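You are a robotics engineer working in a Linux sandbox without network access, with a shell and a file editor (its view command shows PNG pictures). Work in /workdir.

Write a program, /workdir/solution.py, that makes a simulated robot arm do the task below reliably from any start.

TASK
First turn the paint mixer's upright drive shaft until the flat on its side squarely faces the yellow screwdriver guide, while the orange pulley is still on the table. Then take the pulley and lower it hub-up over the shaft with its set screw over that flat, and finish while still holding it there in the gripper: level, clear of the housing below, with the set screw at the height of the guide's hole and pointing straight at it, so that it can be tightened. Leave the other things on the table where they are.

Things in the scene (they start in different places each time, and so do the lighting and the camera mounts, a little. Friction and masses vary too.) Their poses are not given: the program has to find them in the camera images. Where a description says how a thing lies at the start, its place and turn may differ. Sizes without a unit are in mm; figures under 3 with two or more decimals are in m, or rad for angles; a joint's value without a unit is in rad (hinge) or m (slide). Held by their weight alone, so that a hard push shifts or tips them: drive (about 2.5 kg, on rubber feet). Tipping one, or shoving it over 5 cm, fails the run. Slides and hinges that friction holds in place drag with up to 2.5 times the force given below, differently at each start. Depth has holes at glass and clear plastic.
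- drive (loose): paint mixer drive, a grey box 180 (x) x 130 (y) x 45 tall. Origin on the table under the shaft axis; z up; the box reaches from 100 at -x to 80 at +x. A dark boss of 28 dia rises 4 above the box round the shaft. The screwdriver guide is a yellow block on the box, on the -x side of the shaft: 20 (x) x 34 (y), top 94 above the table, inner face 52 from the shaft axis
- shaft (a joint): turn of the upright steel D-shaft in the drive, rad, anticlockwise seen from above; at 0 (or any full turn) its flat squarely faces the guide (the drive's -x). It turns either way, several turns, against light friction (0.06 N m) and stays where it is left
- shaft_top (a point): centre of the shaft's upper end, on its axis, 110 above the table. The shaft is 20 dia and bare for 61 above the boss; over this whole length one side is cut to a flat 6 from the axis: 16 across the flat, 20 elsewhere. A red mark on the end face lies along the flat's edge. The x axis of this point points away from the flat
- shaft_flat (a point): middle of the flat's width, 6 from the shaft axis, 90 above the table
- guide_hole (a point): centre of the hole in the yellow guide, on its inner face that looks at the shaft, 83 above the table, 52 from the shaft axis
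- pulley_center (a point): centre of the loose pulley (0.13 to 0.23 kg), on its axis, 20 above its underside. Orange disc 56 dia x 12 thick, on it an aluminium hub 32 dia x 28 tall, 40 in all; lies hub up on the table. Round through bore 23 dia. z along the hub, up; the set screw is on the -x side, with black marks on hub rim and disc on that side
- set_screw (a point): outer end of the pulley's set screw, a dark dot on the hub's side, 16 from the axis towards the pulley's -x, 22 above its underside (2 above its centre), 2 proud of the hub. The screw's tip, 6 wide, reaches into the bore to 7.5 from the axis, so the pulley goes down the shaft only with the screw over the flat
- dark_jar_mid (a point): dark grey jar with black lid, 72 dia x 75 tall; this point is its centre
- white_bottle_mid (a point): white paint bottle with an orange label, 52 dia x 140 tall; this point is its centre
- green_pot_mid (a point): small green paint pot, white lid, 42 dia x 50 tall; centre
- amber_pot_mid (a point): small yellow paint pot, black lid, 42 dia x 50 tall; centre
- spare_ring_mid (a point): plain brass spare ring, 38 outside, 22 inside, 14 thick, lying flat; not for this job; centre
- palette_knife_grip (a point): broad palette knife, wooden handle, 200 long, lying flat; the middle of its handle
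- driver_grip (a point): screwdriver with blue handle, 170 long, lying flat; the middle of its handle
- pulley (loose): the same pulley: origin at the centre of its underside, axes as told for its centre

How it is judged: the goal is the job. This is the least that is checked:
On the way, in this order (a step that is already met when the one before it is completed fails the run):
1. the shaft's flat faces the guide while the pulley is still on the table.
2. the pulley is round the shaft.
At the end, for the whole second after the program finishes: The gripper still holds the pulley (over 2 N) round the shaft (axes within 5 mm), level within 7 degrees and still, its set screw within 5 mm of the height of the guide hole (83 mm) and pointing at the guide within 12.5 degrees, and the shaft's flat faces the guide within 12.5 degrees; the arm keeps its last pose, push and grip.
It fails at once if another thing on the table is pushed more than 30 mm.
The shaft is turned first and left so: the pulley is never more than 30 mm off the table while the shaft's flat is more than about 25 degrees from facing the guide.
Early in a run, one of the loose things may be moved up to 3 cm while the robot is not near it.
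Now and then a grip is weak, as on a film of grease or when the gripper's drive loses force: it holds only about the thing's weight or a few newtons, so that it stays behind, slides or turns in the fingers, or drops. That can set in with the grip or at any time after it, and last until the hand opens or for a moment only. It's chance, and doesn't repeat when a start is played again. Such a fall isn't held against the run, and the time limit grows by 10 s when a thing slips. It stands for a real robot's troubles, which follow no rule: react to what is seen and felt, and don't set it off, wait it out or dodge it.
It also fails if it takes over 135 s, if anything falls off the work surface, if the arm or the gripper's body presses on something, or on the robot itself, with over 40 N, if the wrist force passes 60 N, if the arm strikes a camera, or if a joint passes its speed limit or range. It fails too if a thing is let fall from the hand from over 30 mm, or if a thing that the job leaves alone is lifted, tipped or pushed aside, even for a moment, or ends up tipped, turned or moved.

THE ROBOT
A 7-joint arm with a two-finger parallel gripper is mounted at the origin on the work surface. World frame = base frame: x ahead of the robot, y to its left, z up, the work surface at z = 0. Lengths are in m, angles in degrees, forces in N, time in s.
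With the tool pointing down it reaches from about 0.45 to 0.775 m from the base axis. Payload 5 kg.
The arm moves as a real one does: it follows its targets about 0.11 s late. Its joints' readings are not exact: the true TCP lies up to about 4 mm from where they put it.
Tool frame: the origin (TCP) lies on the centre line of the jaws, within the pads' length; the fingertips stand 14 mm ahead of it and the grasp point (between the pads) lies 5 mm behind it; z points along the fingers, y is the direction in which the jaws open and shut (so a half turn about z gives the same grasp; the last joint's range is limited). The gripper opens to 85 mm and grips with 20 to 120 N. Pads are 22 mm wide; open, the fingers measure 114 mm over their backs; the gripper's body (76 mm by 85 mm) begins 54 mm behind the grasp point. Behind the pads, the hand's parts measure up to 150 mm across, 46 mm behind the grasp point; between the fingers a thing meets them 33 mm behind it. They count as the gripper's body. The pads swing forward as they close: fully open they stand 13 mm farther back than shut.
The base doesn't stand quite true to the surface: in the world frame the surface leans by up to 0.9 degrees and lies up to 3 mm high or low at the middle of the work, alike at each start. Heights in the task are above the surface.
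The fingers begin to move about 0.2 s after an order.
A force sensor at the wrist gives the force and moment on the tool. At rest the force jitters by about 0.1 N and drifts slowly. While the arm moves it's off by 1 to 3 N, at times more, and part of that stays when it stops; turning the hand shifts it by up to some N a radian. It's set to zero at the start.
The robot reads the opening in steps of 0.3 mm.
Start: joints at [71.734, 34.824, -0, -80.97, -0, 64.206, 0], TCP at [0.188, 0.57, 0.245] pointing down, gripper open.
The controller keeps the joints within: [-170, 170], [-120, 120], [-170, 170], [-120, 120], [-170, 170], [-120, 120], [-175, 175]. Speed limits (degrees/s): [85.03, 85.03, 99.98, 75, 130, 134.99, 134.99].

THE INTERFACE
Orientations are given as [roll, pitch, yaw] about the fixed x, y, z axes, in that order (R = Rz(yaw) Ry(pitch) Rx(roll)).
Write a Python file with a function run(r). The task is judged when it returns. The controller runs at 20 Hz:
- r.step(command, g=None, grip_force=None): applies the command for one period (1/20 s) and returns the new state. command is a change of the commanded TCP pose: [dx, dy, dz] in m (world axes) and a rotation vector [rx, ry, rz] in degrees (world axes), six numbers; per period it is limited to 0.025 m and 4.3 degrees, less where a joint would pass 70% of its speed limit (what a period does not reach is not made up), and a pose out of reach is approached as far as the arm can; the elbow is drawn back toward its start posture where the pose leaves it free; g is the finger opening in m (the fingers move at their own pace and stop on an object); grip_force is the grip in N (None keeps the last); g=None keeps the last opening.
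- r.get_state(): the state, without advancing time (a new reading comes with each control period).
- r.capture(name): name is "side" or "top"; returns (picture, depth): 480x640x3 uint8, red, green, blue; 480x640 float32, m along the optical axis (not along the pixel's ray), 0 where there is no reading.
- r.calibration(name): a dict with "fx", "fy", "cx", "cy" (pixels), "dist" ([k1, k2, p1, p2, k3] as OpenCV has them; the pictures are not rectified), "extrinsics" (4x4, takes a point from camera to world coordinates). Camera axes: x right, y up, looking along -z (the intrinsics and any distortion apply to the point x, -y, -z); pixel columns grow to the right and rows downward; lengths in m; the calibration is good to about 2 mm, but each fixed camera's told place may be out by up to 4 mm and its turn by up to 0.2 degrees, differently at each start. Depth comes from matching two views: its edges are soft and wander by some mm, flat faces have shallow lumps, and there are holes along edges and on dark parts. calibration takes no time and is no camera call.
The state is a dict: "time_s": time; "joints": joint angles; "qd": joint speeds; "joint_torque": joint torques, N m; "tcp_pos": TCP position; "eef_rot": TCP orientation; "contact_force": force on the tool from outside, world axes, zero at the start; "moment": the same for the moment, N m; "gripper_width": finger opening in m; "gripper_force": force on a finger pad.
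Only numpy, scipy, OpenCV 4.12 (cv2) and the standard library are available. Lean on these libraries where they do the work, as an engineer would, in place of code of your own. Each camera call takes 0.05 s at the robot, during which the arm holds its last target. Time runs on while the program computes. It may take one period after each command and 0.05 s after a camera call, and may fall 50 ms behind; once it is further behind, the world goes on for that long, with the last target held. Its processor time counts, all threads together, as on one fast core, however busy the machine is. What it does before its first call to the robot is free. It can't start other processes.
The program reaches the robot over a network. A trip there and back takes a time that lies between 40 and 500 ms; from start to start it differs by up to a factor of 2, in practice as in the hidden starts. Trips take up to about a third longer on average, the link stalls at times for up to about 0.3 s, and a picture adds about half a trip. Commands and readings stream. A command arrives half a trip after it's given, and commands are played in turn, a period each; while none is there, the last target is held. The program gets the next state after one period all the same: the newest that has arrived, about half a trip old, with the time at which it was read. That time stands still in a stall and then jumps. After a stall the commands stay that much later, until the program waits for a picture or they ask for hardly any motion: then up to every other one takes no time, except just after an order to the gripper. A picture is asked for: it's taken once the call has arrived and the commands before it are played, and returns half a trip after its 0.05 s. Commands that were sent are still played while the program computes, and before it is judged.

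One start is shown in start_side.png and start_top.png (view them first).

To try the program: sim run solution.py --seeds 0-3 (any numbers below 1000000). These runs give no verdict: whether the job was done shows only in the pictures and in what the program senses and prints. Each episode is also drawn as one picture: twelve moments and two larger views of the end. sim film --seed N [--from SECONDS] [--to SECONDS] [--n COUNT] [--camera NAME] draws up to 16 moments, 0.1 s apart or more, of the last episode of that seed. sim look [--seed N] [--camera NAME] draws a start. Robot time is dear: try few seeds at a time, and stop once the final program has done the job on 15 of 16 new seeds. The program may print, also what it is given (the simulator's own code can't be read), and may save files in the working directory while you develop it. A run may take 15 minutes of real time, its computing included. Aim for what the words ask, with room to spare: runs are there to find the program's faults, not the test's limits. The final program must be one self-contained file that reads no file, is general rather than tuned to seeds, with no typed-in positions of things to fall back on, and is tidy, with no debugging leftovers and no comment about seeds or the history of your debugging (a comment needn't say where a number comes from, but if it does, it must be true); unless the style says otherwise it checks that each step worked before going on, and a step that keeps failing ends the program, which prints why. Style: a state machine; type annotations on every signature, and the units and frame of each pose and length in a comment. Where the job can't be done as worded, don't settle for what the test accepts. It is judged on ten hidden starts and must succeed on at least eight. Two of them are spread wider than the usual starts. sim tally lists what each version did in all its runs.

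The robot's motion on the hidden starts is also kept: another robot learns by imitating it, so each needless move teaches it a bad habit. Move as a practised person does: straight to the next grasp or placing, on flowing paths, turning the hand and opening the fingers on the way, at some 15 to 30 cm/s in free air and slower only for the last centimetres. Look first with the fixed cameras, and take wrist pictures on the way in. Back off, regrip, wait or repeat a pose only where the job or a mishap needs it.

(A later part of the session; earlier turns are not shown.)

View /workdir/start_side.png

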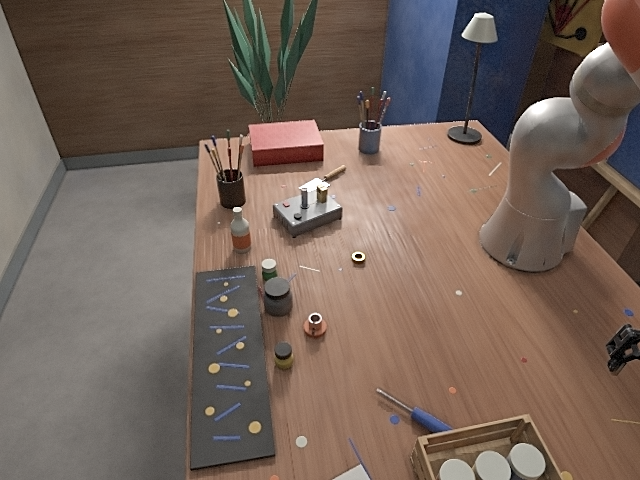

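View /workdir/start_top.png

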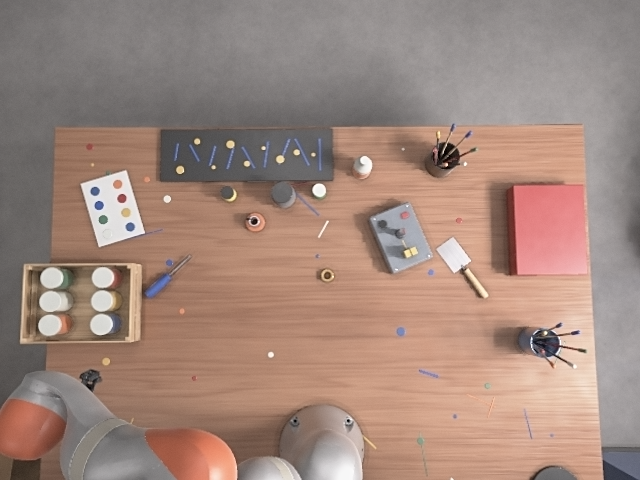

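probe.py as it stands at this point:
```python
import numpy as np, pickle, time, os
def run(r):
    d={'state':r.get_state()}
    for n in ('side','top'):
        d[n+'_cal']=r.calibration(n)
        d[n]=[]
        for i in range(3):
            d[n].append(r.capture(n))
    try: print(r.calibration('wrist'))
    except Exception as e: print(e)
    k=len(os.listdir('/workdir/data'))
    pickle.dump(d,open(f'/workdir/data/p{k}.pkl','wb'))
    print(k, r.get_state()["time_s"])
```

```bash
cd /workdir; cat > solution.py <<'E'
"""Turn the mixer shaft's flat to the guide, then hold the pulley on the shaft for tightening.

The fixed cameras find the drive, the shaft's red mark and the pulley. Gripping the shaft
refines this by touch: the finger opening tells how far the flat is from the pads, and the
wrist force tells where the axis is, which also corrects the cameras for the pulley's grasp.

Units are m, degrees, N and s, and positions are in the world (robot base) frame, unless a
comment says otherwise. A yaw or a direction is an angle about world z, anticlockwise from
world x. A height is measured from the table. The tool always points down; its jaws lie
at right angles to its yaw.
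"""
from __future__ import annotations

from collections import Counter
from dataclasses import dataclass, replace
from enum import Enum, auto
from typing import Any, Callable

import cv2
import numpy as np
from scipy.optimize import least_squares
from scipy.spatial import ConvexHull
from scipy.spatial.transform import Rotation

cv2.setNumThreads(1)
Array = np.ndarray

# Heights above the table, m.
LID_TOP = 0.045
BOSS_TOP = 0.049
SHAFT_TOP = 0.110
GUIDE_HOLE = 0.083
SHAFT_GRIP = 0.106  # of the TCP while it turns the shaft
SHAFT_HOVER = 0.135  # of the TCP while the drive is checked before the descent
LOOKOUT = 0.24  # of the TCP while the arm stands aside for the top camera

# Heights above the pulley's underside, m.
HUB_TOP = 0.040
SET_SCREW = 0.022
SCREW_TIP = 0.019  # lower edge of the screw's tip in the bore
HUB_GRIP = 0.033  # of the TCP while it holds the hub

# Gripper: openings in m, forces in N.
OPEN_FOR_SHAFT = 0.050
OPEN_FOR_HUB = 0.056
HUB_DIAMETER = 0.032
GAUGING_GRIP = 20.0
TURNING_GRIP = 50.0
CARRYING_GRIP = 25.0
PAD_GIVE = 2.75e-5  # m/N by which the opening reads low under grip

# Arm.
PERIOD = 0.05  # s
TRAVEL_SPEED = 0.28  # m/s
APPROACH_SPEED = 0.12  # m/s
TURN_SPEED = 70.0  # degrees/s
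ELBOW_SPEED = 48.0  # degrees/s
WRIST_RANGE = 160.0  # degrees of tool yaw either side of the arm's direction
INNER_REACH = 0.48  # m from the base axis
GRIP_STIFFNESS = np.array([25e3, 25e3, 80e3])  # N/m, world axes, of the fingers on the shaft
SENSOR_TO_TCP = 0.212  # m along the tool

MAX_TRIES = 5
TIME_LIMIT = 130.0  # s


class JobError(Exception):
    """The job cannot go on; the message says why."""


# ---------------------------------------------------------------------------- geometry

def wrap(angle: float) -> float:
    """The same angle within [-180, 180)."""
    return (angle + 180.0) % 360.0 - 180.0


def unit(direction: float | Array) -> Array:
    """Horizontal unit vector(s), with x and y along the last axis."""
    return np.stack([np.cos(np.radians(direction)), np.sin(np.radians(direction))], axis=-1)


def bearing(vector: Array) -> float:
    """Direction of a vector's horizontal part."""
    return float(np.degrees(np.arctan2(vector[1], vector[0])))


@dataclass(frozen=True)
class Pose:
    """Where an upright thing stands."""
    xy: Array  # m, world
    yaw: float = 0.0  # degrees, of the thing's x axis
    height: float = 0.0  # m, of its origin above the table

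    def to_local(self, xy: Array) -> Array:
        """World xy in the thing's frame, m."""
        return (xy - self.xy) @ unit(np.array([self.yaw, self.yaw + 90.0])).T


@dataclass(frozen=True)
class Table:
    """The work surface."""
    plane: Array  # world z = plane . (x, y, 1), m

    def point(self, xy: Array, height: float) -> Array:
        """The world point at a height over xy."""
        return np.r_[xy[:2], self.plane @ np.r_[xy[:2], 1.0] + height]

    def heights(self, points: Array) -> Array:
        """Heights of world points."""
        return points[..., 2] - points[..., :2] @ self.plane[:2] - self.plane[2]

    def place(self, parts: list[Array], pose: Pose) -> list[Array]:
        """Takes point sets from a thing's frame to the world."""
        a, b = self.plane[:2]
        c, s = unit(pose.yaw)
        turn = np.array([[1, 0, -a], [0, 1, -b], [a, b, 1]]) @ [[c, -s, 0], [s, c, 0], [0, 0, 1]]
        origin = self.point(pose.xy, pose.height)
        return [part @ turn.T + origin for part in parts]


# Shapes are lists of convex parts, each given by its corners, listed from back to front as
# a camera sees them. They are written in mm in the thing's own frame and stored in m.

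def circle(radius: float, x: float = 0.0, y: float = 0.0) -> Array:
    """Outline of a circle, mm."""
    return radius * unit(np.arange(0.0, 360.0, 15.0)) + (x, y)


def box(x0: float, x1: float, y0: float, y1: float) -> Array:
    """Outline of a rectangle, mm."""
    return np.array([[x0, y0], [x1, y0], [x1, y1], [x0, y1]], float)


def prism(outline: Array, *levels: float) -> Array:
    """Corners in m of an outline repeated at the given z levels, both in mm."""
    return np.vstack([np.c_[outline, np.full(len(outline), z)] for z in levels]) / 1000.0


HOUSING = [prism(box(-100, 80, -65, 65), 3, 45), prism(box(-100, 80, -65, 65), 45)]
SHAFT = [prism(circle(14), 45, 49), prism(circle(10), 49, 110), prism(circle(10), 110)]
RED_MARK = [prism(box(3, 6, -7, 7), 110)]  # x towards the flat
DISC = [prism(circle(28), 0, 12), prism(circle(28), 12)]
HUB = [prism(circle(16), 12, 40), prism(circle(16), 40), prism(circle(11.5), 40)]


def fittings(eye: Array) -> list[Array]:
    """What stands on the drive's lid, as seen from eye (xy in the drive's frame, m)."""
    guide, knob = box(-72, -52, -17, 17), circle(12, 45, 36)
    sides = [prism(guide[[i, (i + 1) % 4]], 45, 94) for i in range(4)
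             if (eye - guide[i] / 1000.0) @ unit(90.0 * i - 90.0) > 0.05]
    line, button = prism(box(-50, -17, -1.5, 1.5), 45), prism(box(38, 52, -45, -27), 45, 52)
    return [line, button, prism(knob, 45, 54), prism(knob, 54), *sides, prism(guide, 94), *SHAFT]


def hand(opening: float) -> list[Array]:
    """The gripper at an opening in m; origin at the TCP, z up, jaws along y."""
    inner = 500.0 * opening
    parts = [prism(box(-38, 38, -43, 43), 55, 250)]
    for side in ((1, 1), (1, -1)):
        parts.append(prism(box(-11, 11, inner, inner + 12) * side, -14, 24))
        parts.append(np.vstack([prism(box(-14, 14, inner, inner + 14) * side, 14),
                                prism(box(-19, 19, 10, 55 + inner / 2) * side, 45, 65)]))
    return parts


# ------------------------------------------------------------------------------ vision

LUMA_BLUR, CHROMA_BLUR = 0.45, 1.8  # pixels, standard deviations
CHANNEL_NOISE = np.array([8.0, 1.5, 1.5])  # grey levels of Y, Cr, Cb that a model leaves over


class Camera:
    """A fixed camera's calibration."""

    def __init__(self, calibration: dict[str, Any]) -> None:
        c = calibration
        self.matrix = np.array([[c["fx"], 0, c["cx"]], [0, c["fy"], c["cy"]], [0, 0, 1.0]])
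        self.dist = np.asarray(c["dist"], float)
        extrinsics = np.asarray(c["extrinsics"])
        self.origin = extrinsics[:3, 3]  # m, world
        self.axes = extrinsics[:3, :3] * [1, -1, -1]  # OpenCV's camera axes in the world
        self.rvec, self.tvec = cv2.Rodrigues(self.axes.T)[0], -self.axes.T @ self.origin
        pixels = np.dstack(np.meshgrid(np.arange(640.0), np.arange(480.0)))
        xy = cv2.undistortPoints(pixels.reshape(-1, 1, 2), self.matrix, self.dist)
        self.rays = np.dstack([xy.reshape(480, 640, 2), np.ones((480, 640))]) @ self.axes.T

    def project(self, points: Array) -> Array:
        """Pixels (column, row) of world points."""
        points = np.asarray(points, float).reshape(-1, 3)
        return cv2.projectPoints(points, self.rvec, self.tvec, self.matrix, self.dist)[0][:, 0]


class View:
    """One picture with its depth, and the table as this camera sees it."""

    def __init__(self, camera: Camera, picture: Array, depth: Array, table: Table | None) -> None:
        self.camera = camera
        self.ycc = cv2.cvtColor(picture.astype(np.float32), cv2.COLOR_RGB2YCrCb)
        self.points = camera.rays * depth[..., None] + camera.origin  # m, world
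        x, y = self.points[..., 0], self.points[..., 1]
        self.workspace = (depth > 0) & (x > 0.2) & (x < 0.9) & (np.abs(y) < 0.6)
        self.table = table or self.fit_table()
        self.heights = np.where(depth > 0, self.table.heights(self.points), np.nan)

    def fit_table(self) -> Table:
        """The plane through the low points in the middle of the workspace."""
        p = self.points[::3, ::3].reshape(-1, 3)
        p = p[(np.abs(p - [0.5, 0.0, 0.0]) < [0.25, 0.45, 0.025]).all(axis=1)]
        design, keep = np.c_[p[:, :2], np.ones(len(p))], np.ones(len(p), bool)
        for _ in range(4):
            plane = np.linalg.lstsq(design[keep], p[keep, 2])[0]
            error = p[:, 2] - design @ plane
            keep = np.abs(error) < 2.5 * error[keep].std()
        return Table(plane)

    def sample(self, image: Array, points: Array, pose: Pose) -> Array:
        """An image's values at a grid (rows x columns x 3, m) of points in a thing's frame."""
        pixels = self.camera.project(self.table.place([points], pose)[0])
        pixels = pixels.reshape(len(points), -1, 2).astype(np.float32)
        return cv2.remap(image.astype(np.float32), pixels, None, cv2.INTER_CUBIC)


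class Patch:
    """The pixels round some parts, for comparing the picture with a drawing of a shape."""

    def __init__(self, view: View, parts: list[Array], margin: int,
                 hidden: list[Array] | None = None) -> None:
        """Parts are in the world frame and the margin in pixels; hidden parts are left out."""
        self.camera = view.camera
        pixels = self.camera.project(np.vstack(parts))
        self.corner = np.clip(pixels.min(axis=0) - margin - 4, 0, [630, 470]).astype(int)
        end = np.clip(pixels.max(axis=0) + margin + 6, self.corner + 8, [640, 480]).astype(int)
        image = view.ycc[self.corner[1]:end[1], self.corner[0]:end[0]]
        self.shape = image.shape[:2]
        self.mask = self.region(parts, margin)
        if hidden:
            self.mask &= ~self.region(hidden, 1)
        self.colours = image[self.mask].astype(float)

    def cover(self, pixels: Array) -> Array:
        """The share of each pixel that the convex hull of some pixel positions covers."""
        hull = cv2.convexHull((pixels - self.corner).astype(np.float32))[:, 0]
        edges = np.roll(hull, -1, axis=0) - hull
        normals = edges[:, ::-1] * [-1, 1] / (np.linalg.norm(edges, axis=1, keepdims=True) + 1e-9)
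        x0, y0 = np.clip(hull.min(axis=0).astype(int) - 1, 0, self.shape[::-1])
        x1, y1 = np.clip(hull.max(axis=0).astype(int) + 3, 0, self.shape[::-1])
        grid = np.dstack(np.meshgrid(np.arange(x0, x1), np.arange(y0, y1)))
        inside = (grid @ normals.T - (hull * normals).sum(axis=1)).min(axis=2)
        cover = np.zeros(self.shape, np.float32)
        cover[y0:y1, x0:x1] = np.clip(inside + 0.5, 0.0, 1.0)
        return cover

    def region(self, parts: list[Array], margin: int) -> Array:
        """Mask of the pixels on the parts or within a margin of them."""
        covered = np.max([self.cover(self.camera.project(part)) for part in parts], axis=0) > 0.3
        kernel = cv2.getStructuringElement(cv2.MORPH_ELLIPSE, (2 * margin + 1,) * 2)
        return cv2.dilate(covered.astype(np.uint8), kernel) > 0

    def layers(self, parts: list[Array]) -> Array:
        """How much of each part, and lastly of the background, shows in each pixel."""
        cuts = np.cumsum([len(part) for part in parts])[:-1]
        free, layers = np.ones(self.shape, np.float32), []
        for pixels in np.split(self.camera.project(np.vstack(parts)), cuts)[::-1]:
            layers.insert(0, self.cover(pixels) * free)
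            free = free - layers[0]
        return np.dstack([*layers, free])

    def unexplained(self, layers: Array, blur: float, values: Array) -> Array:
        """What is left of pixel values once each layer has its best uniform value."""
        design = cv2.GaussianBlur(layers, (0, 0), blur)[self.mask].astype(float)
        normal = design.T @ design + 1e-3 * np.eye(design.shape[1])
        return values - design @ np.linalg.solve(normal, design.T @ values)

    def misfit(self, parts: list[Array]) -> Array:
        """Picture minus drawing, in units of the usual noise."""
        layers = self.layers(parts)
        luma = self.unexplained(layers, LUMA_BLUR, self.colours[:, :1])
        chroma = self.unexplained(layers, CHROMA_BLUR, self.colours[:, 1:])
        return (np.hstack([luma, chroma]) / CHANNEL_NOISE).ravel()


def fit_pose(view: View, patch: Patch, shape: list[Array], guess: Pose, turns: bool) -> Pose:
    """Shifts a shape, and turns it if asked, until its drawing matches the picture."""
    start = np.full(3 if turns else 2, 10.0)  # mm, mm, degrees; not zero, as steps are relative

    def pose_at(x: Array) -> Pose:
        change = x - start
        return Pose(guess.xy + change[:2] / 1000.0, guess.yaw + change[2:].sum(), guess.height)

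    fit = least_squares(lambda x: patch.misfit(view.table.place(shape, pose_at(x))), start,
                        diff_step=0.02, loss="soft_l1", max_nfev=8, xtol=1e-3, ftol=1e-4)
    return pose_at(fit.x)


def fit_drive(view: View, guess: Pose, hidden: list[Array] | None = None) -> Pose:
    """The drive's pose, from a guess good to about a centimetre."""
    parts = fittings(guess.to_local(view.camera.origin[:2]))
    for _ in range(2):
        patch = Patch(view, view.table.place(parts, guess), 3, hidden)
        guess = fit_pose(view, patch, HOUSING + parts, guess, turns=True)
    return guess


def find_drive(view: View, hidden: list[Array] | None = None) -> Pose | None:
    """Finds the yellow guide, then the way the lid lies round it; None if it is not in sight."""
    luma, cr, cb = cv2.split(view.ycc)
    yellow = (cb < -0.08 * luma) & (cr > 0) & (cr < -0.9 * cb)
    yellow &= view.workspace & (view.heights > 0.058) & (view.heights < 0.105)
    _, labels, stats, _ = cv2.connectedComponentsWithStats(yellow.astype(np.uint8))
    low = view.workspace & (view.heights < 0.06)
    xy, on_lid = view.points[low][::3, :2], view.heights[low][::3] > 0.03
    yaws = np.arange(-180.0, 180.0, 3.0)
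    best, best_votes = None, 150.0
    for label in np.flatnonzero(stats[1:, cv2.CC_STAT_AREA] >= 8) + 1:
        guide = view.points[labels == label][:, :2].mean(axis=0)
        near = np.linalg.norm(xy - guide, axis=1) < 0.17
        x, y = (xy[near] - guide) @ unit(yaws).T, (xy[near] - guide) @ unit(yaws + 90.0).T
        votes = np.where(on_lid[near], 1.0, -1.0) @ ((np.abs(x - 0.052) < 0.09) & (np.abs(y) < 0.065))
        if votes.max() > best_votes:
            yaw = yaws[votes.argmax()]
            best, best_votes = Pose(guide + 0.062 * unit(yaw), yaw), votes.max()
    return best and fit_drive(view, best, hidden)


def drive_in_full_view(view: View, drive: Pose) -> bool:
    """Whether nothing stands between the camera and the drive's fittings."""
    grid = np.dstack([*np.meshgrid(np.linspace(-0.08, 0.06, 15), np.linspace(-0.05, 0.05, 11)),
                      np.full((11, 15), LID_TOP)])
    return bool(view.sample(np.nan_to_num(view.heights), grid, drive).max() < 0.16)


def flat_direction(*sightings: tuple[View, Pose]) -> float:
    """The direction the shaft's flat faces, from the red mark in views of the drive."""
    directions = np.arange(0.0, 360.0, 4.0)
    evidence = np.zeros(len(directions))
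    for view, drive in sightings:
        parts = view.table.place(HOUSING + fittings(drive.to_local(view.camera.origin[:2])), drive)
        patch = Patch(view, parts[-1:], 4)
        marks = [view.table.place(RED_MARK, Pose(drive.xy, d))[0] for d in directions]
        drawn = np.dstack([patch.cover(view.camera.project(mark)) for mark in marks])
        redness = patch.colours @ [0.0, 1.0, 0.6]  # plays down the table's brown
        values = np.c_[redness, cv2.GaussianBlur(drawn, (0, 0), CHROMA_BLUR)[patch.mask]]
        left = patch.unexplained(patch.layers(parts), CHROMA_BLUR, values)
        seen, drawn = left[:, 0], left[:, 1:]
        explained = np.maximum(seen @ drawn / np.linalg.norm(drawn, axis=0), 0.0) ** 2
        evidence += explained / ((seen @ seen - explained.max()) / len(seen) + 0.1)
    return float(directions[evidence.argmax()])


def rings(radii: tuple[float, ...], z: float) -> Array:
    """Points (radii x 180 x 3, m) every 2 degrees on circles about a thing's axis, given in mm."""
    return np.stack([prism(r * unit(np.arange(0.0, 360.0, 2.0)), z) for r in radii])


def screw_direction(view: View, pulley: Pose) -> tuple[float, float]:
    """The direction of the pulley's black marks, and their contrast (log of grey levels)."""
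    log_luma = np.log(view.ycc[..., 0] + 10.0)

    def notch(points: Array, reach: int) -> Array:
        values = view.sample(log_luma, points, pulley)
        sides = np.minimum(np.roll(values, reach, axis=1), np.roll(values, -reach, axis=1))
        return np.maximum(sides - values, 0.0)

    disc = rings((19, 21, 23, 25), 12)
    eye = view.camera.origin - view.table.point(pulley.xy, pulley.height)
    beside_hub = np.linalg.norm(disc[..., :2] + 0.028 * eye[:2] / eye[2], axis=2) > 0.018
    score = (notch(disc, 8) * beside_hub).mean(axis=0) + notch(rings((13, 14.5), 40), 12).mean(axis=0)
    return 2.0 * float(score.argmax()), float(score.max())


def find_pulley(view: View, drive: Pose) -> Pose | None:
    """The pulley, if the top camera sees it hub up on the table or on the drive."""
    mm_per_pixel = 1000.0 * (view.camera.origin[2] - HUB_TOP) / view.camera.matrix[0, 0]
    radius = np.hypot(*np.mgrid[-16:17, -16:17]) * mm_per_pixel

    def ring_mean(image: Array, inner: float, outer: float) -> Array:
        kernel = ((radius >= inner) & (radius < outer)).astype(np.float32)
        return cv2.filter2D(image.astype(np.float32), -1, kernel / kernel.sum())

    log_luma = np.log(view.ycc[..., 0] + 10.0)
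    rim_contrast = ring_mean(log_luma, 12.5, 15.5) - ring_mean(log_luma, 0, 9)
    peaks = (rim_contrast == cv2.dilate(rim_contrast, np.ones((9, 9)))) & (rim_contrast > 0.7)
    for row, column in sorted(np.argwhere(peaks).tolist(), key=lambda p: -rim_contrast[*p])[:30]:
        around = np.s_[max(row - 6, 0):row + 7, max(column - 6, 0):column + 7]
        if view.workspace[around].mean() < 0.5:
            continue
        hub_height = float(np.nanpercentile(view.heights[around], 80))
        ray = view.camera.rays[row, column]
        xy = (view.camera.origin + ray * (hub_height - view.camera.origin[2]) / ray[2])[:2]
        on_drive = (np.abs(drive.to_local(xy) + [0.01, 0.0]) < [0.09, 0.065]).all()
        height = 0.0 if not on_drive else LID_TOP if hub_height < SHAFT_TOP else SHAFT_TOP
        if not 0.014 < hub_height - height < 0.048:
            continue
        z = view.table.point(xy, height + HUB_TOP)[2]
        pose = Pose((view.camera.origin + ray * (z - view.camera.origin[2]) / ray[2])[:2], 0.0, height)
        patch = Patch(view, view.table.place(DISC + HUB, pose), 1)
        pose = fit_pose(view, patch, DISC + HUB, pose, turns=False)
        screw, contrast = screw_direction(view, pose)
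        if contrast > 0.4 and disc_is_orange(view, pose):
            return replace(pose, yaw=screw - 180.0)
    return None


def disc_is_orange(view: View, pulley: Pose) -> bool:
    """Whether the top camera sees orange where the disc would be."""
    luma, cr, cb = np.median(view.sample(view.ycc, rings((21, 23), 12), pulley), axis=(0, 1))
    return bool(cr > 0.1 * luma and cr > -cb)


def height_on_shaft(view: View, drive: Pose, gripper: Pose) -> float:
    """Height of the underside of the held pulley round the shaft, from the side camera."""
    fingers = view.table.place(hand(HUB_DIAMETER), gripper)
    heights = np.arange(BOSS_TOP - 0.003, 0.076, 0.001)
    swept = view.table.place([prism(circle(28), 46, 88)], drive)
    drive = fit_drive(view, drive, hidden=fingers + swept)
    behind = view.table.place(HOUSING + fittings(drive.to_local(view.camera.origin[:2]))[:-1], drive)
    patch = Patch(view, swept, 2, hidden=fingers)
    costs = [np.sqrt(1.0 + patch.misfit(
        behind + view.table.place(DISC + HUB, Pose(drive.xy, 0.0, h))) ** 2).mean() for h in heights]
    return float(heights[np.argmin(costs)])


# ------------------------------------------------------------------------------ motion

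@dataclass(frozen=True)
class Leg:
    """One stretch of a path."""
    pos: Array  # m, world: where the TCP ends
    yaw: float  # degrees, not wrapped
    speed: float = TRAVEL_SPEED  # m/s
    overlap: float = 0.0  # s by which it starts before the previous leg ends


def elbow_angles(points: Array) -> Array:
    """The elbow's bend for world TCP positions, by the law of cosines."""
    upper_arm, forearm, wrist_over_shoulder = 0.42, 0.40, -0.074  # m; the last at TCP z = 0
    span = (points[:, :2] ** 2).sum(axis=1) + (points[:, 2] + wrist_over_shoulder) ** 2
    cosine = (span - upper_arm ** 2 - forearm ** 2) / (2 * upper_arm * forearm)
    return np.degrees(np.arccos(np.clip(cosine, -1.0, 0.98)))


def leg_steps(pos: Array, yaw: float, leg: Leg) -> Array:
    """Changes (dx, dy, dz, dyaw) per period along a leg: a line, bowed if it nears the base."""
    u = np.linspace(0.0, 1.0, 41)
    line, bow = pos + np.outer(u, leg.pos - pos), 4.0 * u * (1.0 - u)
    radius = np.linalg.norm(line[:, :2], axis=1)
    lack = min(INNER_REACH, radius[0], radius[-1]) - radius
    outward = np.r_[line[20, :2] / radius[20], 0.0] * max((lack[1:-1] / bow[1:-1]).max(), 0.0)
    path, yaws = line + np.outer(bow, outward), yaw + u * (leg.yaw - yaw)
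    wrist = yaws - np.degrees(np.arctan2(path[:, 1], path[:, 0]))
    cruise = 40.0 * max(np.linalg.norm(np.diff(path, axis=0), axis=1).mean() / leg.speed,
                        np.abs(np.diff(yaws)).max() / (1.1 * TURN_SPEED),
                        np.abs(np.diff(wrist)).max() / (1.2 * TURN_SPEED),
                        np.abs(np.diff(elbow_angles(path))).max() / ELBOW_SPEED)
    ramp = np.clip(cruise, 0.3, 0.6)
    rate = np.convolve(np.ones(int(max(cruise, 0.15) / PERIOD) + 1), np.hanning(int(ramp / PERIOD) + 2)[1:-1])
    s = np.r_[0.0, np.cumsum(rate) / rate.sum()]
    poses = np.c_[np.outer(s, leg.pos - pos) + np.outer(4.0 * s * (1.0 - s), outward), s * (leg.yaw - yaw)]
    return np.diff(poses, axis=0)


class Arm:
    """Keeps the commanded pose and the newest readings, which are a network trip behind it."""

    def __init__(self, robot: Any) -> None:
        self.robot = robot
        self.state = robot.get_state()
        self.pos = np.array(self.state["tcp_pos"])  # m, world, as commanded
        self.yaw = float(self.state["eef_rot"][2])  # degrees, as commanded, not wrapped
        self.rotation = Rotation.from_euler("xyz", self.state["eef_rot"], degrees=True)
        self.order: tuple[float | None, float | None] = (None, None)

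    @property
    def force(self) -> Array:
        """N on the tool, world axes."""
        return np.array(self.state["contact_force"])

    @property
    def moment(self) -> Array:
        """N m on the tool about the sensor, world axes."""
        return np.array(self.state["moment"])

    @property
    def read_pos(self) -> Array:
        """The TCP position as read, m, world."""
        return np.array(self.state["tcp_pos"])

    @property
    def read_yaw(self) -> float:
        """The tool's yaw as read, on the same turn as the commanded one."""
        return self.yaw + wrap(self.state["eef_rot"][2] - self.yaw)

    @property
    def grip(self) -> float:
        """N on a pad."""
        return float(self.state["gripper_force"])

    @property
    def width(self) -> float:
        """The size of what lies between the pads, m."""
        return float(self.state["gripper_width"]) + PAD_GIVE * self.grip

    def set_fingers(self, opening: float, force: float | None = None) -> None:
        """Orders an opening in m and a grip in N, to go out with the next step."""
        self.order = (opening, force)

    def step(self, pos: Array | None = None, yaw: float | None = None) -> None:
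        """Commands a pose close to the last one, or holds it, for one period."""
        if self.state["time_s"] > TIME_LIMIT:
            raise JobError("out of time")
        pos, yaw = self.pos if pos is None else pos, self.yaw if yaw is None else yaw
        rotation = Rotation.from_euler("xyz", [180.0, 0.0, yaw], degrees=True)
        turn = (rotation * self.rotation.inv()).as_rotvec(degrees=True)
        self.state = self.robot.step(np.r_[pos - self.pos, turn], *self.order)
        self.pos, self.yaw, self.rotation, self.order = pos, yaw, rotation, (None, None)

    def hold(self, seconds: float, until: Callable[[], bool] = lambda: False) -> bool:
        """Stands still for a time or until a condition is met; tells whether it was."""
        for _ in range(round(seconds / PERIOD)):
            if until():
                return True
            self.step()
        return until()

    def move(self, *legs: Leg, stop: Callable[[], bool] = lambda: False) -> bool:
        """Runs blended legs; brakes and returns False if the stop condition is met."""
        steps, pos, yaw = np.zeros((0, 4)), self.pos, self.yaw
        for leg in legs:
            new = leg_steps(pos, yaw, leg)
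            shared = min(round(leg.overlap / PERIOD), len(steps), len(new))
            steps[len(steps) - shared:] += new[:shared]
            steps, pos, yaw = np.vstack([steps, new[shared:]]), leg.pos, leg.yaw
        for change in steps:
            if stop():
                for share in (0.8, 0.6, 0.4, 0.2):
                    self.step(self.pos + share * change[:3], self.yaw + share * change[3])
                return False
            self.step(self.pos + change[:3], self.yaw + change[3])
        return True

    def capture(self, name: str) -> tuple[Array, Array]:
        """A picture and its depth, taken once the commands so far are played."""
        result = self.robot.capture(name)
        self.state = self.robot.get_state()
        return result

    def confirm_pose(self) -> None:
        """Waits for the readings to reach the commanded pose, or adopts them if motion was lost."""
        if not self.hold(1.5, lambda: np.linalg.norm(self.read_pos - self.pos) < 0.001
                         and abs(self.read_yaw - self.yaw) < 0.5):
            self.pos, self.yaw = self.read_pos, self.read_yaw
            self.rotation = Rotation.from_euler("xyz", self.state["eef_rot"], degrees=True)


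# ------------------------------------------------------------------------------- touch

def flat_slant(width: float, pad_reach: float = 0.011) -> float:
    """The angle between the flat and a pad, from the shaft's width between the pads.

    pad_reach is how far the pad extends from the axis on the side of the flat's raised corner, m.
    """
    slants = np.arange(0.0, 53.0)
    cos, sin = unit(slants).T
    contact = np.minimum(0.008 * cos - 0.006 * sin, max(pad_reach, 0.003))
    return float(np.interp(width, 0.010 + (0.006 + contact * sin) / cos, slants))


class AxisFilter:
    """Kalman filter for the shaft's axis, from where the gripping hand would feel no force."""

    def __init__(self, rest: Array, jaw: float) -> None:
        """rest is that place (world xy) and jaw the direction of the pad on the flat."""
        # State, m: axis in the world; TCP from the axis, towards that pad and 90 degrees on.
        self.x = np.r_[rest + 0.0017 * unit(jaw), -0.0017, 0.0]
        self.cov = np.diag([0.005, 0.005, 0.001, 0.004]) ** 2

    @staticmethod
    def model(jaw: float) -> Array:
        """The matrix that takes the state to the TCP's world xy."""
        return np.c_[np.eye(2), unit(jaw), unit(jaw + 90.0)]

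    def update(self, rest: Array, jaw: float) -> None:
        """Takes in one reading."""
        h = self.model(jaw)
        self.cov = self.cov + np.eye(4) * 3e-5 ** 2
        gain = self.cov @ h.T @ np.linalg.inv(h @ self.cov @ h.T + np.eye(2) * 1.5e-4 ** 2)
        self.x = self.x + gain @ (rest - h @ self.x)
        self.cov = self.cov - gain @ h @ self.cov


# ----------------------------------------------------------------------------- the job

class State(Enum):
    SURVEY = auto()
    REACH_SHAFT = auto()
    GRIP_SHAFT = auto()
    TURN_SHAFT = auto()
    FIND_PULLEY = auto()
    GRASP_PULLEY = auto()
    CARRY = auto()
    INSERT = auto()
    CHECK = auto()
    REGRIP_ON_SHAFT = auto()
    SEARCH_PULLEY = auto()
    DONE = auto()


class Job:
    """The state machine. Each state's method does its step and returns the next state."""

    table: Table  # mean of both cameras' planes
    drive_top: Pose  # the drive as the top camera sees it
    drive_side: Pose  # the drive as the side camera sees it
    pulley: Pose  # as the top camera sees it
    clutter: Array  # m, world as the top camera sees it: points on things that stand on the table
    axis: Array  # m, world xy as the arm reads it: the shaft's axis
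    flat: float  # direction the flat is believed to face
    jaw: float  # direction of the pad on the flat's side when the shaft was gripped
    slant_sign: float  # +1 if the flat then faced anticlockwise of that pad, else -1
    gauged_width: float  # m, of the shaft in that grip
    free_force: Array  # N, world: the sensor's reading just before that grip
    grasp_twist: float  # degrees: tool yaw minus pulley yaw
    grasp_offset: float  # m from the TCP to the pulley's axis, along the tool's x
    grasp_height: float  # m from the pulley's underside up to the TCP

    def __init__(self, robot: Any) -> None:
        self.arm = Arm(robot)
        self.cameras = {name: Camera(robot.calibration(name)) for name in ("top", "side")}
        self.tables: dict[str, Table] = {}
        self.blind_turns = [50.0, -100.0, 150.0]  # degrees, tried in turn if the pads miss the flat

    def run(self) -> None:
        """Steps through the states until the job is done."""
        state, tries = State.SURVEY, Counter()
        while state is not State.DONE:
            tries[state] += 1
            if tries[state] > MAX_TRIES:
                raise JobError(f"{state.name} was tried {MAX_TRIES} times without getting the job done")
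            state = getattr(self, state.name.lower())()

    # Helpers.

    def report(self, message: str) -> None:
        """Prints a line with the time."""
        print(f"{self.arm.state['time_s']:5.1f} s  {message}")

    def look(self, name: str) -> View:
        """Takes a picture; the first one from a camera also fixes its table plane."""
        view = View(self.cameras[name], *self.arm.capture(name), self.tables.get(name))
        self.tables[name] = view.table
        return view

    def over_shaft(self, height: float) -> Array:
        """The world point on the shaft's axis at a height."""
        return self.table.point(self.axis, height)

    def rise(self, height: float) -> Leg:
        """A leg straight up to at least a height."""
        pos = self.table.point(self.arm.pos, max(height, self.table.heights(self.arm.pos)))
        return Leg(pos, self.arm.yaw, 0.2)

    def shaft_yaw(self) -> float:
        """The nearest tool yaw that lays a pad on the flat and leaves room for the turn."""
        turn, middle = wrap(self.drive_top.yaw + 180.0 - self.flat), bearing(self.axis)
        yaws = wrap(self.flat) + 90.0 + 180.0 * np.arange(-3, 3)
        room = WRIST_RANGE - np.maximum(np.abs(yaws - middle), np.abs(yaws + turn - middle))
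        effort = np.abs(yaws - self.arm.yaw)
        effort += np.abs(yaws + turn - self.nearest_yaw(self.pulley.yaw, self.pulley.xy))
        return float(yaws[np.argmin(effort - 1000.0 * np.minimum(room, 0.0))])

    @staticmethod
    def nearest_yaw(yaw: float, xy: Array) -> float:
        """The turn of a yaw that winds the wrist least when the TCP is over xy."""
        return bearing(xy) + wrap(yaw - bearing(xy))

    def shaft_grip_point(self, height: float) -> Array:
        """Where the TCP is midway between the flat and the round side, world."""
        return self.table.point(self.axis - 0.002 * unit(self.flat), height)

    def rest_point(self) -> Array:
        """Where the TCP, gripping the shaft, would only press down lightly; world."""
        return self.arm.read_pos + (self.arm.force - self.free_force - [0.0, 0.0, 3.0]) / GRIP_STIFFNESS

    def lost_pulley(self) -> bool:
        """Whether the fingers are no longer on the hub."""
        return abs(self.arm.width - HUB_DIAMETER) > 0.004

    def held_point(self, underside: float) -> Array:
        """The world TCP position that holds the pulley on the shaft's axis at a height."""
        along_tool = unit(self.drive_top.yaw + self.grasp_twist)
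        return self.table.point(self.axis - self.grasp_offset * along_tool, underside + self.grasp_height)

    def choose_twist(self) -> float:
        """The grasp on the hub that leaves the screw free and clears the neighbours and wrist stops."""
        pulley = self.pulley
        near = self.clutter[np.linalg.norm(self.clutter[:, :2] - pulley.xy, axis=1) < 0.11]
        above_tcp = self.tables["top"].heights(near) - pulley.height - HUB_GRIP
        hulls = [ConvexHull(part).equations for part in hand(OPEN_FOR_HUB)]

        def cost(twist: float) -> float:
            points = np.c_[Pose(pulley.xy, pulley.yaw + twist).to_local(near[:, :2]), above_tcp]
            gap = min((points @ h[:, :3].T + h[:, 3]).max(axis=1).min(initial=0.012) for h in hulls)
            at_grasp = self.nearest_yaw(pulley.yaw + twist, pulley.xy)
            at_shaft = self.nearest_yaw(self.drive_top.yaw + twist, self.axis)
            winding = max(abs(at_grasp - bearing(pulley.xy)), abs(at_shaft - bearing(self.axis)))
            turning = abs(at_grasp - self.arm.yaw) + abs(at_shaft - at_grasp)
            off_square = abs(wrap(2.0 * twist)) / 2.0
            return 8.0 * off_square + turning - 1e5 * gap + 1e3 * max(winding - WRIST_RANGE, 0.0)

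        return min((half + d for half in (0.0, 180.0) for d in range(-35, 36, 5)), key=cost)

    def note_clutter(self, view: View) -> None:
        """Keeps the points of the standing things in a top view, other than the pulley."""
        heights = cv2.medianBlur(np.nan_to_num(view.heights).astype(np.float32), 3)
        points = view.points[view.workspace & (heights > 0.02) & (np.abs(view.heights - heights) < 0.01)
                             & (heights < 0.2)]
        self.clutter = points[np.linalg.norm(points[:, :2] - self.pulley.xy, axis=1) > 0.034]

    # States.

    def survey(self) -> State:
        """Finds the drive, the flat and the pulley before moving."""
        top, side = self.look("top"), self.look("side")
        drive = find_drive(top)
        pulley = drive and find_pulley(top, drive)
        if not pulley:
            self.report("the pulley is not in sight" if drive else "the drive is not in sight")
            return State.SURVEY
        self.drive_top, self.pulley = drive, pulley
        self.drive_side = find_drive(side) or drive
        self.table = Table((top.table.plane + side.table.plane) / 2.0)
        self.axis = (self.drive_top.xy + self.drive_side.xy) / 2.0
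        self.flat = flat_direction((top, self.drive_top), (side, self.drive_side))
        self.report(f"drive at {np.round(self.axis, 3)}, pulley at {np.round(pulley.xy, 3)}, "
                    f"flat {wrap(self.flat - drive.yaw - 180.0):.0f} degrees from the guide")
        return State.REACH_SHAFT

    def reach_shaft(self) -> State:
        """Goes over the shaft and checks that the drive is still where it was seen."""
        arm = self.arm
        arm.set_fingers(OPEN_FOR_SHAFT)
        legs = [Leg(self.shaft_grip_point(SHAFT_HOVER), self.shaft_yaw(), overlap=0.3)]
        if self.table.heights(arm.pos) < SHAFT_HOVER:
            legs.insert(0, self.rise(SHAFT_HOVER + 0.03))
        arm.move(*legs)
        arm.hold(0.1)
        side = self.look("side")
        gripper = Pose(self.drive_side.xy, arm.yaw, SHAFT_HOVER)
        seen = find_drive(side, hidden=side.table.place(hand(OPEN_FOR_SHAFT), gripper))
        if seen is None:
            self.report("the drive is not in sight from the side")
            return State.REACH_SHAFT
        shift, turn = seen.xy - self.drive_side.xy, wrap(seen.yaw - self.drive_side.yaw)
        if np.linalg.norm(shift) > 0.0025:
            self.report(f"the drive has moved by {np.round(1000 * shift, 1)} mm")
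            turn = turn if abs(turn) > 2.0 else 0.0
            self.drive_top = Pose(self.drive_top.xy + shift, self.drive_top.yaw + turn)
            self.drive_side, self.axis, self.flat = seen, self.axis + shift, self.flat + turn
        arm.confirm_pose()
        return State.GRIP_SHAFT

    def grip_shaft(self) -> State:
        """Closes on the shaft, yields until it is not pushed, and gauges the flat's slant."""
        arm, yaw = self.arm, self.shaft_yaw()
        target = self.shaft_grip_point(SHAFT_GRIP)
        legs = [Leg(target, yaw, APPROACH_SPEED, overlap=0.15)]
        if np.linalg.norm((target - arm.pos)[:2]) > 0.004:
            legs.insert(0, Leg(np.r_[target[:2], arm.pos[2]], yaw, APPROACH_SPEED))
        arm.move(*legs)
        arm.set_fingers(0.0, GAUGING_GRIP)
        self.free_force, free_moment = arm.force, arm.moment
        calm: list[tuple[float, float]] = []  # shaft's width and torque while it is not pushed
        for _ in range(round(6.0 / PERIOD)):
            if arm.width > 0.030 and arm.grip < 1.0:
                self.free_force, free_moment = arm.force, arm.moment
            touching = arm.grip > 1.0
            arm.step(arm.pos + 0.4 * (self.rest_point() - arm.pos) if touching else None)
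            pushed = np.linalg.norm((arm.force - self.free_force)[:2]) > 3.0
            firm = arm.grip > 0.7 * GAUGING_GRIP
            calm = [*calm, (arm.width, arm.moment[2] - free_moment[2])] if firm and not pushed else []
            if len(calm) == 4:
                break
        if len(calm) < 4 or not 0.014 < arm.width < 0.022:
            self.report(f"no firm grip on the shaft ({1000 * arm.width:.1f} mm, {arm.grip:.0f} N)")
            self.release(OPEN_FOR_SHAFT)
            return State.REACH_SHAFT

        self.gauged_width, torque = np.mean(calm, axis=0)
        self.jaw, self.slant_sign = self.flat, np.copysign(1.0, torque)
        slant = flat_slant(self.gauged_width)
        self.report(f"the flat slants {self.slant_sign * slant:.0f} degrees to the pad ({torque:.2f} N m)")
        if slant < 25.0:
            return State.TURN_SHAFT
        # The width hardly changes at so large a slant: grip again, nearer to square.
        if slant < 40.0 or not self.blind_turns:
            self.flat += self.slant_sign * slant
        else:
            if len(self.blind_turns) == 3:
                self.blind_turns = [self.slant_sign * turn for turn in self.blind_turns]
            self.flat += self.blind_turns.pop(0)
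        self.release(OPEN_FOR_SHAFT)
        return State.GRIP_SHAFT

    def release(self, opening: float) -> None:
        """Opens the fingers to a width in m and waits until they report it."""
        self.arm.set_fingers(opening)
        self.arm.step()
        if not self.arm.hold(2.5, lambda: self.arm.width > opening - 0.008 and self.arm.grip < 1.0):
            raise JobError("the fingers do not open")

    def turn_shaft(self) -> State:
        """Turns the flat to the guide, following the axis by feel, and lets go."""
        arm, start = self.arm, self.arm.yaw
        tracker = AxisFilter(self.rest_point()[:2], self.jaw)
        wanted = wrap(self.drive_top.yaw + 180.0 - self.jaw)
        trusted, slipping = 0.0, 0  # degrees turned with a good grip; readings since then

        def slant() -> float:
            return self.slant_sign * flat_slant(self.gauged_width, 0.011 - self.slant_sign * tracker.x[3])

        def feel() -> None:
            nonlocal trusted, slipping
            if arm.grip > 0.7 * GAUGING_GRIP and -0.0008 < arm.width - self.gauged_width < 0.0005:
                trusted, slipping = arm.read_yaw - start, 0
                tracker.update(self.rest_point()[:2], self.jaw + trusted)
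            else:
                slipping += 1

        arm.set_fingers(0.0, TURNING_GRIP)
        elapsed, left = 0.0, wanted - slant()
        while abs(left) > 0.05 and slipping < 4:
            # A slow start lets the filter find the axis before the hand swings far round it.
            rate = min(12.0 + 50.0 * elapsed ** 2, TURN_SPEED, np.sqrt(300.0 * abs(left)), abs(left) / PERIOD)
            turned = arm.yaw - start + np.copysign(rate * PERIOD, left)
            target = np.r_[tracker.model(self.jaw + turned) @ tracker.x,
                           arm.pos[2] + 0.3 * (self.rest_point()[2] - arm.pos[2])]
            arm.step(arm.pos + np.clip(target - arm.pos, -5e-4, 5e-4), start + turned)
            feel()
            elapsed, left = elapsed + PERIOD, wanted - slant() - turned
        arm.set_fingers(OPEN_FOR_SHAFT)
        for _ in range(round(2.0 / PERIOD)):
            arm.step()
            feel()
            if abs(arm.read_yaw - arm.yaw) < 1.0:
                break
        self.axis, turned = tracker.x[:2], arm.yaw - start
        if abs(left) > 1.0 or abs(turned - trusted) > 3.0:
            self.report("the shaft slipped in the fingers")
            self.flat = self.jaw + slant() + (trusted + turned) / 2.0
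            self.release(OPEN_FOR_SHAFT)
            return State.GRIP_SHAFT
        self.flat = self.jaw + slant() + turned
        self.report(f"turned the shaft by {turned:.0f} degrees")
        return State.FIND_PULLEY

    def find_pulley(self) -> State:
        """Looks at the pulley again, as it may have been moved, while the fingers open."""
        top = self.look("top")
        self.release(OPEN_FOR_SHAFT)
        pulley = find_pulley(top, self.drive_top)
        if pulley is None:
            return State.SEARCH_PULLEY
        if np.linalg.norm(pulley.xy - self.pulley.xy) > 0.0025:
            self.report(f"the pulley has moved by {np.round(1000 * (pulley.xy - self.pulley.xy), 1)} mm")
        self.pulley = pulley
        self.note_clutter(top)
        return State.GRASP_PULLEY

    def grasp_pulley(self) -> State:
        """Grips the hub; with the drive now in plain view, checks the shaft before lifting."""
        arm, pulley = self.arm, self.pulley
        self.grasp_twist, self.grasp_height = self.choose_twist(), HUB_GRIP
        yaw = self.nearest_yaw(pulley.yaw + self.grasp_twist, pulley.xy)
        correction = self.axis - self.drive_top.xy  # from the top camera to the arm's readings
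        grasp = self.table.point(pulley.xy + correction, pulley.height + HUB_GRIP)
        above = grasp + [0.0, 0.0, max(0.105 - pulley.height, 0.05)]
        arm.set_fingers(OPEN_FOR_HUB)
        arm.move(replace(self.rise(0.155), overlap=0.0), Leg(above, yaw, overlap=0.25),
                 Leg(grasp + [0.0, 0.0, 0.02], yaw, 0.2, overlap=0.35),
                 Leg(grasp, yaw, 0.06, overlap=0.35))
        arm.set_fingers(0.0, CARRYING_GRIP)
        arm.step()
        top = self.look("top")
        self.grasp_offset = 0.0
        drive = find_drive(top)
        if drive and drive_in_full_view(top, drive):
            shift = drive.xy - self.drive_top.xy
            if np.linalg.norm(shift) > 0.005:
                self.report(f"the drive has moved by {np.round(1000 * shift, 1)} mm")
                self.axis, self.drive_side = self.axis + shift, replace(self.drive_side, xy=self.drive_side.xy + shift)
            else:
                self.grasp_offset = -float(shift @ unit(yaw))
            self.drive_top = drive
            flat = flat_direction((top, drive))
            self.report(f"the red mark lies {wrap(flat - drive.yaw - 180.0):.0f} degrees from the guide")
            if abs(wrap(flat - drive.yaw - 180.0)) > 70.0:
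                self.flat = flat
                self.release(OPEN_FOR_HUB)
                return State.REACH_SHAFT
        if not arm.hold(1.5, lambda: arm.grip > 0.7 * CARRYING_GRIP) or self.lost_pulley():
            self.report(f"no firm grip on the hub ({1000 * arm.width:.1f} mm, {arm.grip:.0f} N)")
            if self.lost_pulley():
                return State.SEARCH_PULLEY
            self.release(OPEN_FOR_HUB)
            return State.GRASP_PULLEY
        return State.CARRY

    def carry(self) -> State:
        """Brings the pulley over the shaft with its screw towards the guide."""
        arm = self.arm
        yaw = self.nearest_yaw(self.drive_top.yaw + self.grasp_twist, self.axis)
        far = np.linalg.norm(arm.pos[:2] - self.axis) > 0.2
        carried = arm.move(self.rise(SHAFT_TOP + 0.025 + HUB_GRIP),
                           Leg(self.held_point(SHAFT_TOP + 0.025), yaw, overlap=0.75 if far else 0.2),
                           Leg(self.held_point(SHAFT_TOP + 0.008), yaw, 0.06, overlap=0.25),
                           stop=self.lost_pulley)
        if carried:
            arm.confirm_pose()
        if self.lost_pulley():
            self.report("the pulley slipped out on the way")
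            return State.SEARCH_PULLEY
        return State.INSERT

    def lower_past(self, ledge: float, band: float) -> Array | None:
        """Lowers the underside through ledge +- band (heights, m), slowly enough to stop in time.

        Returns None if the way was free, else the world direction (unit xy) of what it met.
        """
        arm = self.arm
        top, bottom = (self.held_point(ledge + d)[2] for d in (band, -band))
        free_z, history = arm.force[2], []
        for _ in range(round(8.0 / PERIOD)):
            history.append(np.r_[arm.force, arm.moment])
            if arm.force[2] - free_z > 8.0:
                break
            if self.lost_pulley() or (arm.read_pos[2] < bottom and arm.force[2] - free_z < 3.0):
                return None
            limit = min(arm.read_pos[2], top) - 0.0024
            arm.step(arm.pos + [0.0, 0.0, np.clip(0.25 * (limit - arm.pos[2]), -0.0025, 0.0)])
        else:
            raise JobError("the arm does not follow the pulley's descent")
        clear = np.r_[arm.pos[:2], arm.read_pos[2] + 0.0012]
        for _ in range(4):
            arm.step(arm.pos + 0.5 * (clear - arm.pos))
            history.append(np.r_[arm.force, arm.moment])
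        readings = np.array(history)
        load = readings[:, 2] - free_z
        fx, fy, fz, mx, my, _ = readings[load > 6.0].mean(axis=0) - readings[load < 1.0][-5:].mean(axis=0)
        lever = SENSOR_TO_TCP + self.grasp_height - (SHAFT_TOP - ledge)
        contact = np.array([-my - lever * fx, mx - lever * fy]) / fz
        self.report(f"the pulley met the shaft {np.round(1000 * contact)} mm from its axis")
        return contact / np.linalg.norm(contact)

    def insert(self) -> State:
        """Lowers the bore, then the screw's tip, past the shaft's end, stepping aside if they catch."""
        arm = self.arm
        for ledge in (SHAFT_TOP, SHAFT_TOP - SCREW_TIP):
            for _ in range(8):
                free_z = arm.force[2]
                towards = self.lower_past(ledge, 0.0035)
                if towards is None:
                    break
                self.axis = self.axis + 0.0013 * towards
                arm.move(Leg(arm.pos + np.r_[0.0013 * towards, 0.0], arm.yaw))
                arm.hold(1.5, lambda: arm.force[2] - free_z < 1.5)
            else:
                raise JobError("the pulley does not go over the shaft")
            if self.lost_pulley():
                self.report("the pulley slipped out over the shaft")
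                return State.SEARCH_PULLEY if ledge == SHAFT_TOP else State.REGRIP_ON_SHAFT
        arm.move(Leg(self.held_point(GUIDE_HOLE - SET_SCREW), arm.yaw, 0.05))
        return State.CHECK

    def check(self) -> State:
        """Checks the grip and, with the side camera, the set screw's height."""
        arm = self.arm
        arm.hold(0.15)
        side = self.look("side")
        if self.lost_pulley() or arm.grip < 0.5 * CARRYING_GRIP:
            self.report(f"the grip has failed ({1000 * arm.width:.1f} mm, {arm.grip:.0f} N)")
            return State.REGRIP_ON_SHAFT
        gripper = Pose(self.drive_side.xy, arm.yaw, float(self.table.heights(arm.pos)))
        underside = height_on_shaft(side, self.drive_side, gripper)
        error = underside + SET_SCREW - GUIDE_HOLE
        self.report(f"the set screw is {1000 * error:+.0f} mm from the hole's height")
        if abs(error) < 0.0025:
            return State.DONE
        if error < -0.008:
            return State.REGRIP_ON_SHAFT
        self.grasp_height -= error
        arm.move(Leg(self.held_point(GUIDE_HOLE - SET_SCREW), arm.yaw, 0.05))
        return State.CHECK

    def regrip_on_shaft(self) -> State:
        """Takes the pulley afresh from the boss and lifts it to the guide's hole."""
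        arm = self.arm
        self.release(OPEN_FOR_HUB)
        self.grasp_offset, self.grasp_height = 0.0, HUB_GRIP
        arm.move(Leg(self.held_point(BOSS_TOP), arm.yaw, 0.08))
        arm.set_fingers(0.0, CARRYING_GRIP)
        if not arm.hold(2.0, lambda: arm.grip > 0.7 * CARRYING_GRIP):
            return State.REGRIP_ON_SHAFT
        if self.lost_pulley():
            return State.SEARCH_PULLEY
        arm.move(Leg(self.held_point(GUIDE_HOLE - SET_SCREW), arm.yaw, 0.05))
        return State.CHECK

    def search_pulley(self) -> State:
        """Stands aside, first one way and then the other, until the top camera sees the pulley."""
        arm = self.arm
        self.release(OPEN_FOR_HUB)
        here = bearing(arm.pos)
        for swing in np.copysign(1.0, here) * np.array([25.0, -45.0]):
            xy = 0.52 * unit(here + swing)
            yaw = bearing(xy) + np.clip(arm.yaw - bearing(arm.pos), -120.0, 120.0)
            arm.move(self.rise(0.19), Leg(self.table.point(xy, LOOKOUT), yaw, overlap=0.3))
            top = self.look("top")
            if self.pulley_on_boss(top):
                return self.return_to_shaft()
            pulley = find_pulley(top, self.drive_top)
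            if pulley:
                self.pulley = pulley
                self.note_clutter(top)
                self.report(f"found the pulley at {np.round(pulley.xy, 3)}, {1000 * pulley.height:.0f} mm up")
                return State.GRASP_PULLEY
        raise JobError("the pulley is nowhere to be seen lying hub up")

    def pulley_on_boss(self, top: View) -> bool:
        """Whether a top view shows the pulley dropped over the shaft."""
        pose = replace(self.drive_top, height=BOSS_TOP)
        heights = top.sample(np.nan_to_num(top.heights), rings((21, 23), 12), pose)
        return bool(np.median(heights) < 0.09) and disc_is_orange(top, pose)

    def return_to_shaft(self) -> State:
        """Goes back over the shaft to take the pulley from the boss."""
        self.report("the pulley lies round the shaft")
        self.grasp_twist = 0.0
        self.arm.move(Leg(self.over_shaft(SHAFT_HOVER), self.nearest_yaw(self.drive_top.yaw, self.axis)))
        return State.REGRIP_ON_SHAFT


def run(r: Any) -> None:
    """Does the job, or prints why it stopped."""
    job = Job(r)
    try:
        job.run()
    except JobError as error:
        job.report(f"stopped: {error}")
    else:
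        job.report("done")
E
cat > off.py <<'E'
from solution import *
import pickle,time
np.set_printoptions(suppress=True,linewidth=200,precision=1)
for k in range(16):
    d=pickle.load(open(f'data/p{k}.pkl','rb'))
    ct,cs=Camera(d['top_cal']),Camera(d['side_cal'])
    t0=time.process_time();v=View(ct,*d['top'][0],None);s=View(cs,*d['side'][0],None);t1=time.process_time()
    p=find_drive(v);ps=find_drive(s);t2=time.process_time();q=find_pulley(v,p);t3=time.process_time();f=flat_direction((v,p),(s,ps));t4=time.process_time()
    print(k,p.xy*1e3,round(p.yaw,1),(ps.xy-p.xy)*1e3,round(ps.yaw-p.yaw,1),q and (q.xy*1e3,q.yaw+180),f,flat_direction((v,p)),drive_in_full_view(v,p),np.diff([t0,t1,t2,t3,t4])*1e3, np.median(v.sample(v.ycc, rings((21, 23), 12), q), axis=(0, 1)))
for k,in zip((1,2)):
    d=pickle.load(open(f'data/e2_{k}.pkl','rb'));c=Camera(d['cal']['side']);P={(n,t):(im,p,y) for n,t,im,p,y in d['pics']}
    s0=View(c,*P['side','0'][0],None);s=View(c,*P['side','open'][0],s0.table);dr=find_drive(s)
    im,p,y=P['side','end'];print(height_on_shaft(View(c,*im,s0.table),dr,Pose(dr.xy,y,.095)))
E
OPENBLAS_NUM_THREADS=1 python3 off.py
```

```text
0 [609.9 281.4] 3.4 [-0.2 -0.8] 0.7 (array([ 595.5, -262.3]), 68.0) 300.0 300.0 True [ 29.  155.9  35.5  23.1] [159.   25.1 -17.9]
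1 [570.3 279.4] 25.8 [ 0.4 -9.4] 0.3 (array([ 625.8, -166. ]), 176.0) 260.0 256.0 True [ 20.8 202.   44.5  23.2] [190.3  28.7 -21.3]
2 [ 456.2 -320.4] -22.9 [1.9 3.1] -0.6 (array([601.8, 190.2]), 136.0) 16.0 16.0 True [ 16.4 185.2  41.5  22.9] [146.3  27.  -19.3]
3 [548.1 276.7] 18.4 [3.8 6.3] 0.3 (array([ 685.7, -152.8]), 46.0) 336.0 352.0 True [ 18.  156.3  45.2  23.4] [180.6  27.  -19.6]
4 [502.9 181.2] -2.2 [-0.3 -5.9] 0.5 (array([ 592.2, -170.9]), 272.0) 308.0 312.0 True [ 18.9 164.   37.7  22.4] [158.2  28.1 -17.5]
5 [406.4 284.2] -12.5 [3.5 0.6] -3.7 (array([ 643.8, -184.5]), 134.0) 136.0 136.0 True [ 17.3 137.3  49.6  23.6] [177.7  30.3 -19.7]
6 [ 540.4 -158.8] -6.4 [-2.4  1.7] -0.5 (array([539.3, 135.9]), 2.0) 248.0 248.0 True [ 17.  146.7  40.6  23.4] [142.8  23.9 -17.6]
7 [536.4 239.9] -15.3 [1.5 2.1] -0.1 (array([ 590.1, -121.8]), 74.0) 328.0 332.0 True [ 19.2 177.7  48.1  22.8] [181.4  27.3 -20.1]
8 [ 529.6 -158.1] 17.1 [-0.2 -1.4] -0.2 (array([564.6, 144.3]), 142.0) 8.0 8.0 True [ 16.4 163.3  45.6  22.7] [153.5  27.3 -19.9]
9 [493.5 269.8] 15.8 [-3.7  0.5] 0.9 (array([ 684.5, -161.9]), 164.0) 340.0 340.0 True [ 13.2 172.5  38.9  23.1] [161.5  27.1 -18.8]
10 [534.  174.3] -19.9 [ 6.6 -0.6] -0.1 (array([ 603. , -236.7]), 52.0) 232.0 236.0 True [ 22.3 150.4  41.9  22.8] [170.9  27.7 -18.3]
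11 [ 551.7 -315. ] -26.4 [12.1 -1.1] 0.6 (array([555. , 205.3]), 326.0) 352.0 352.0 True [ 17.8 163.7  41.5  24. ] [168.4  29.4 -19.6]
12 [540.2 207.8] -18.2 [ 3.3 -2.9] 0.1 (array([ 576. , -145.4]), 222.0) 96.0 104.0 True [ 13.7 192.5  47.5  24.3] [186.8  28.8 -21.9]
13 [570.9 262.7] -13.8 [-7.1 -3.5] 0.0 (array([ 492.4, -153.4]), 214.0) 132.0 128.0 True [ 18.4 211.1  45.3  22.6] [179.3  27.6 -20.8]
14 [604.8 223.4] 20.8 [ 3.7 -6.2] 0.5 (array([ 634.2, -294.4]), 192.0) 28.0 28.0 True [ 21.2 178.2  42.8  22.8] [177.4  26.9 -17.9]
15 [572.3 213.9] -7.0 [2.1 1.8] 0.1 (array([ 654.4, -132.1]), 46.0) 256.0 256.0 True [ 17.7 196.9  45.2  22.5] [172.2  29.4 -18.6]
0.046
0.06100000000000001
```

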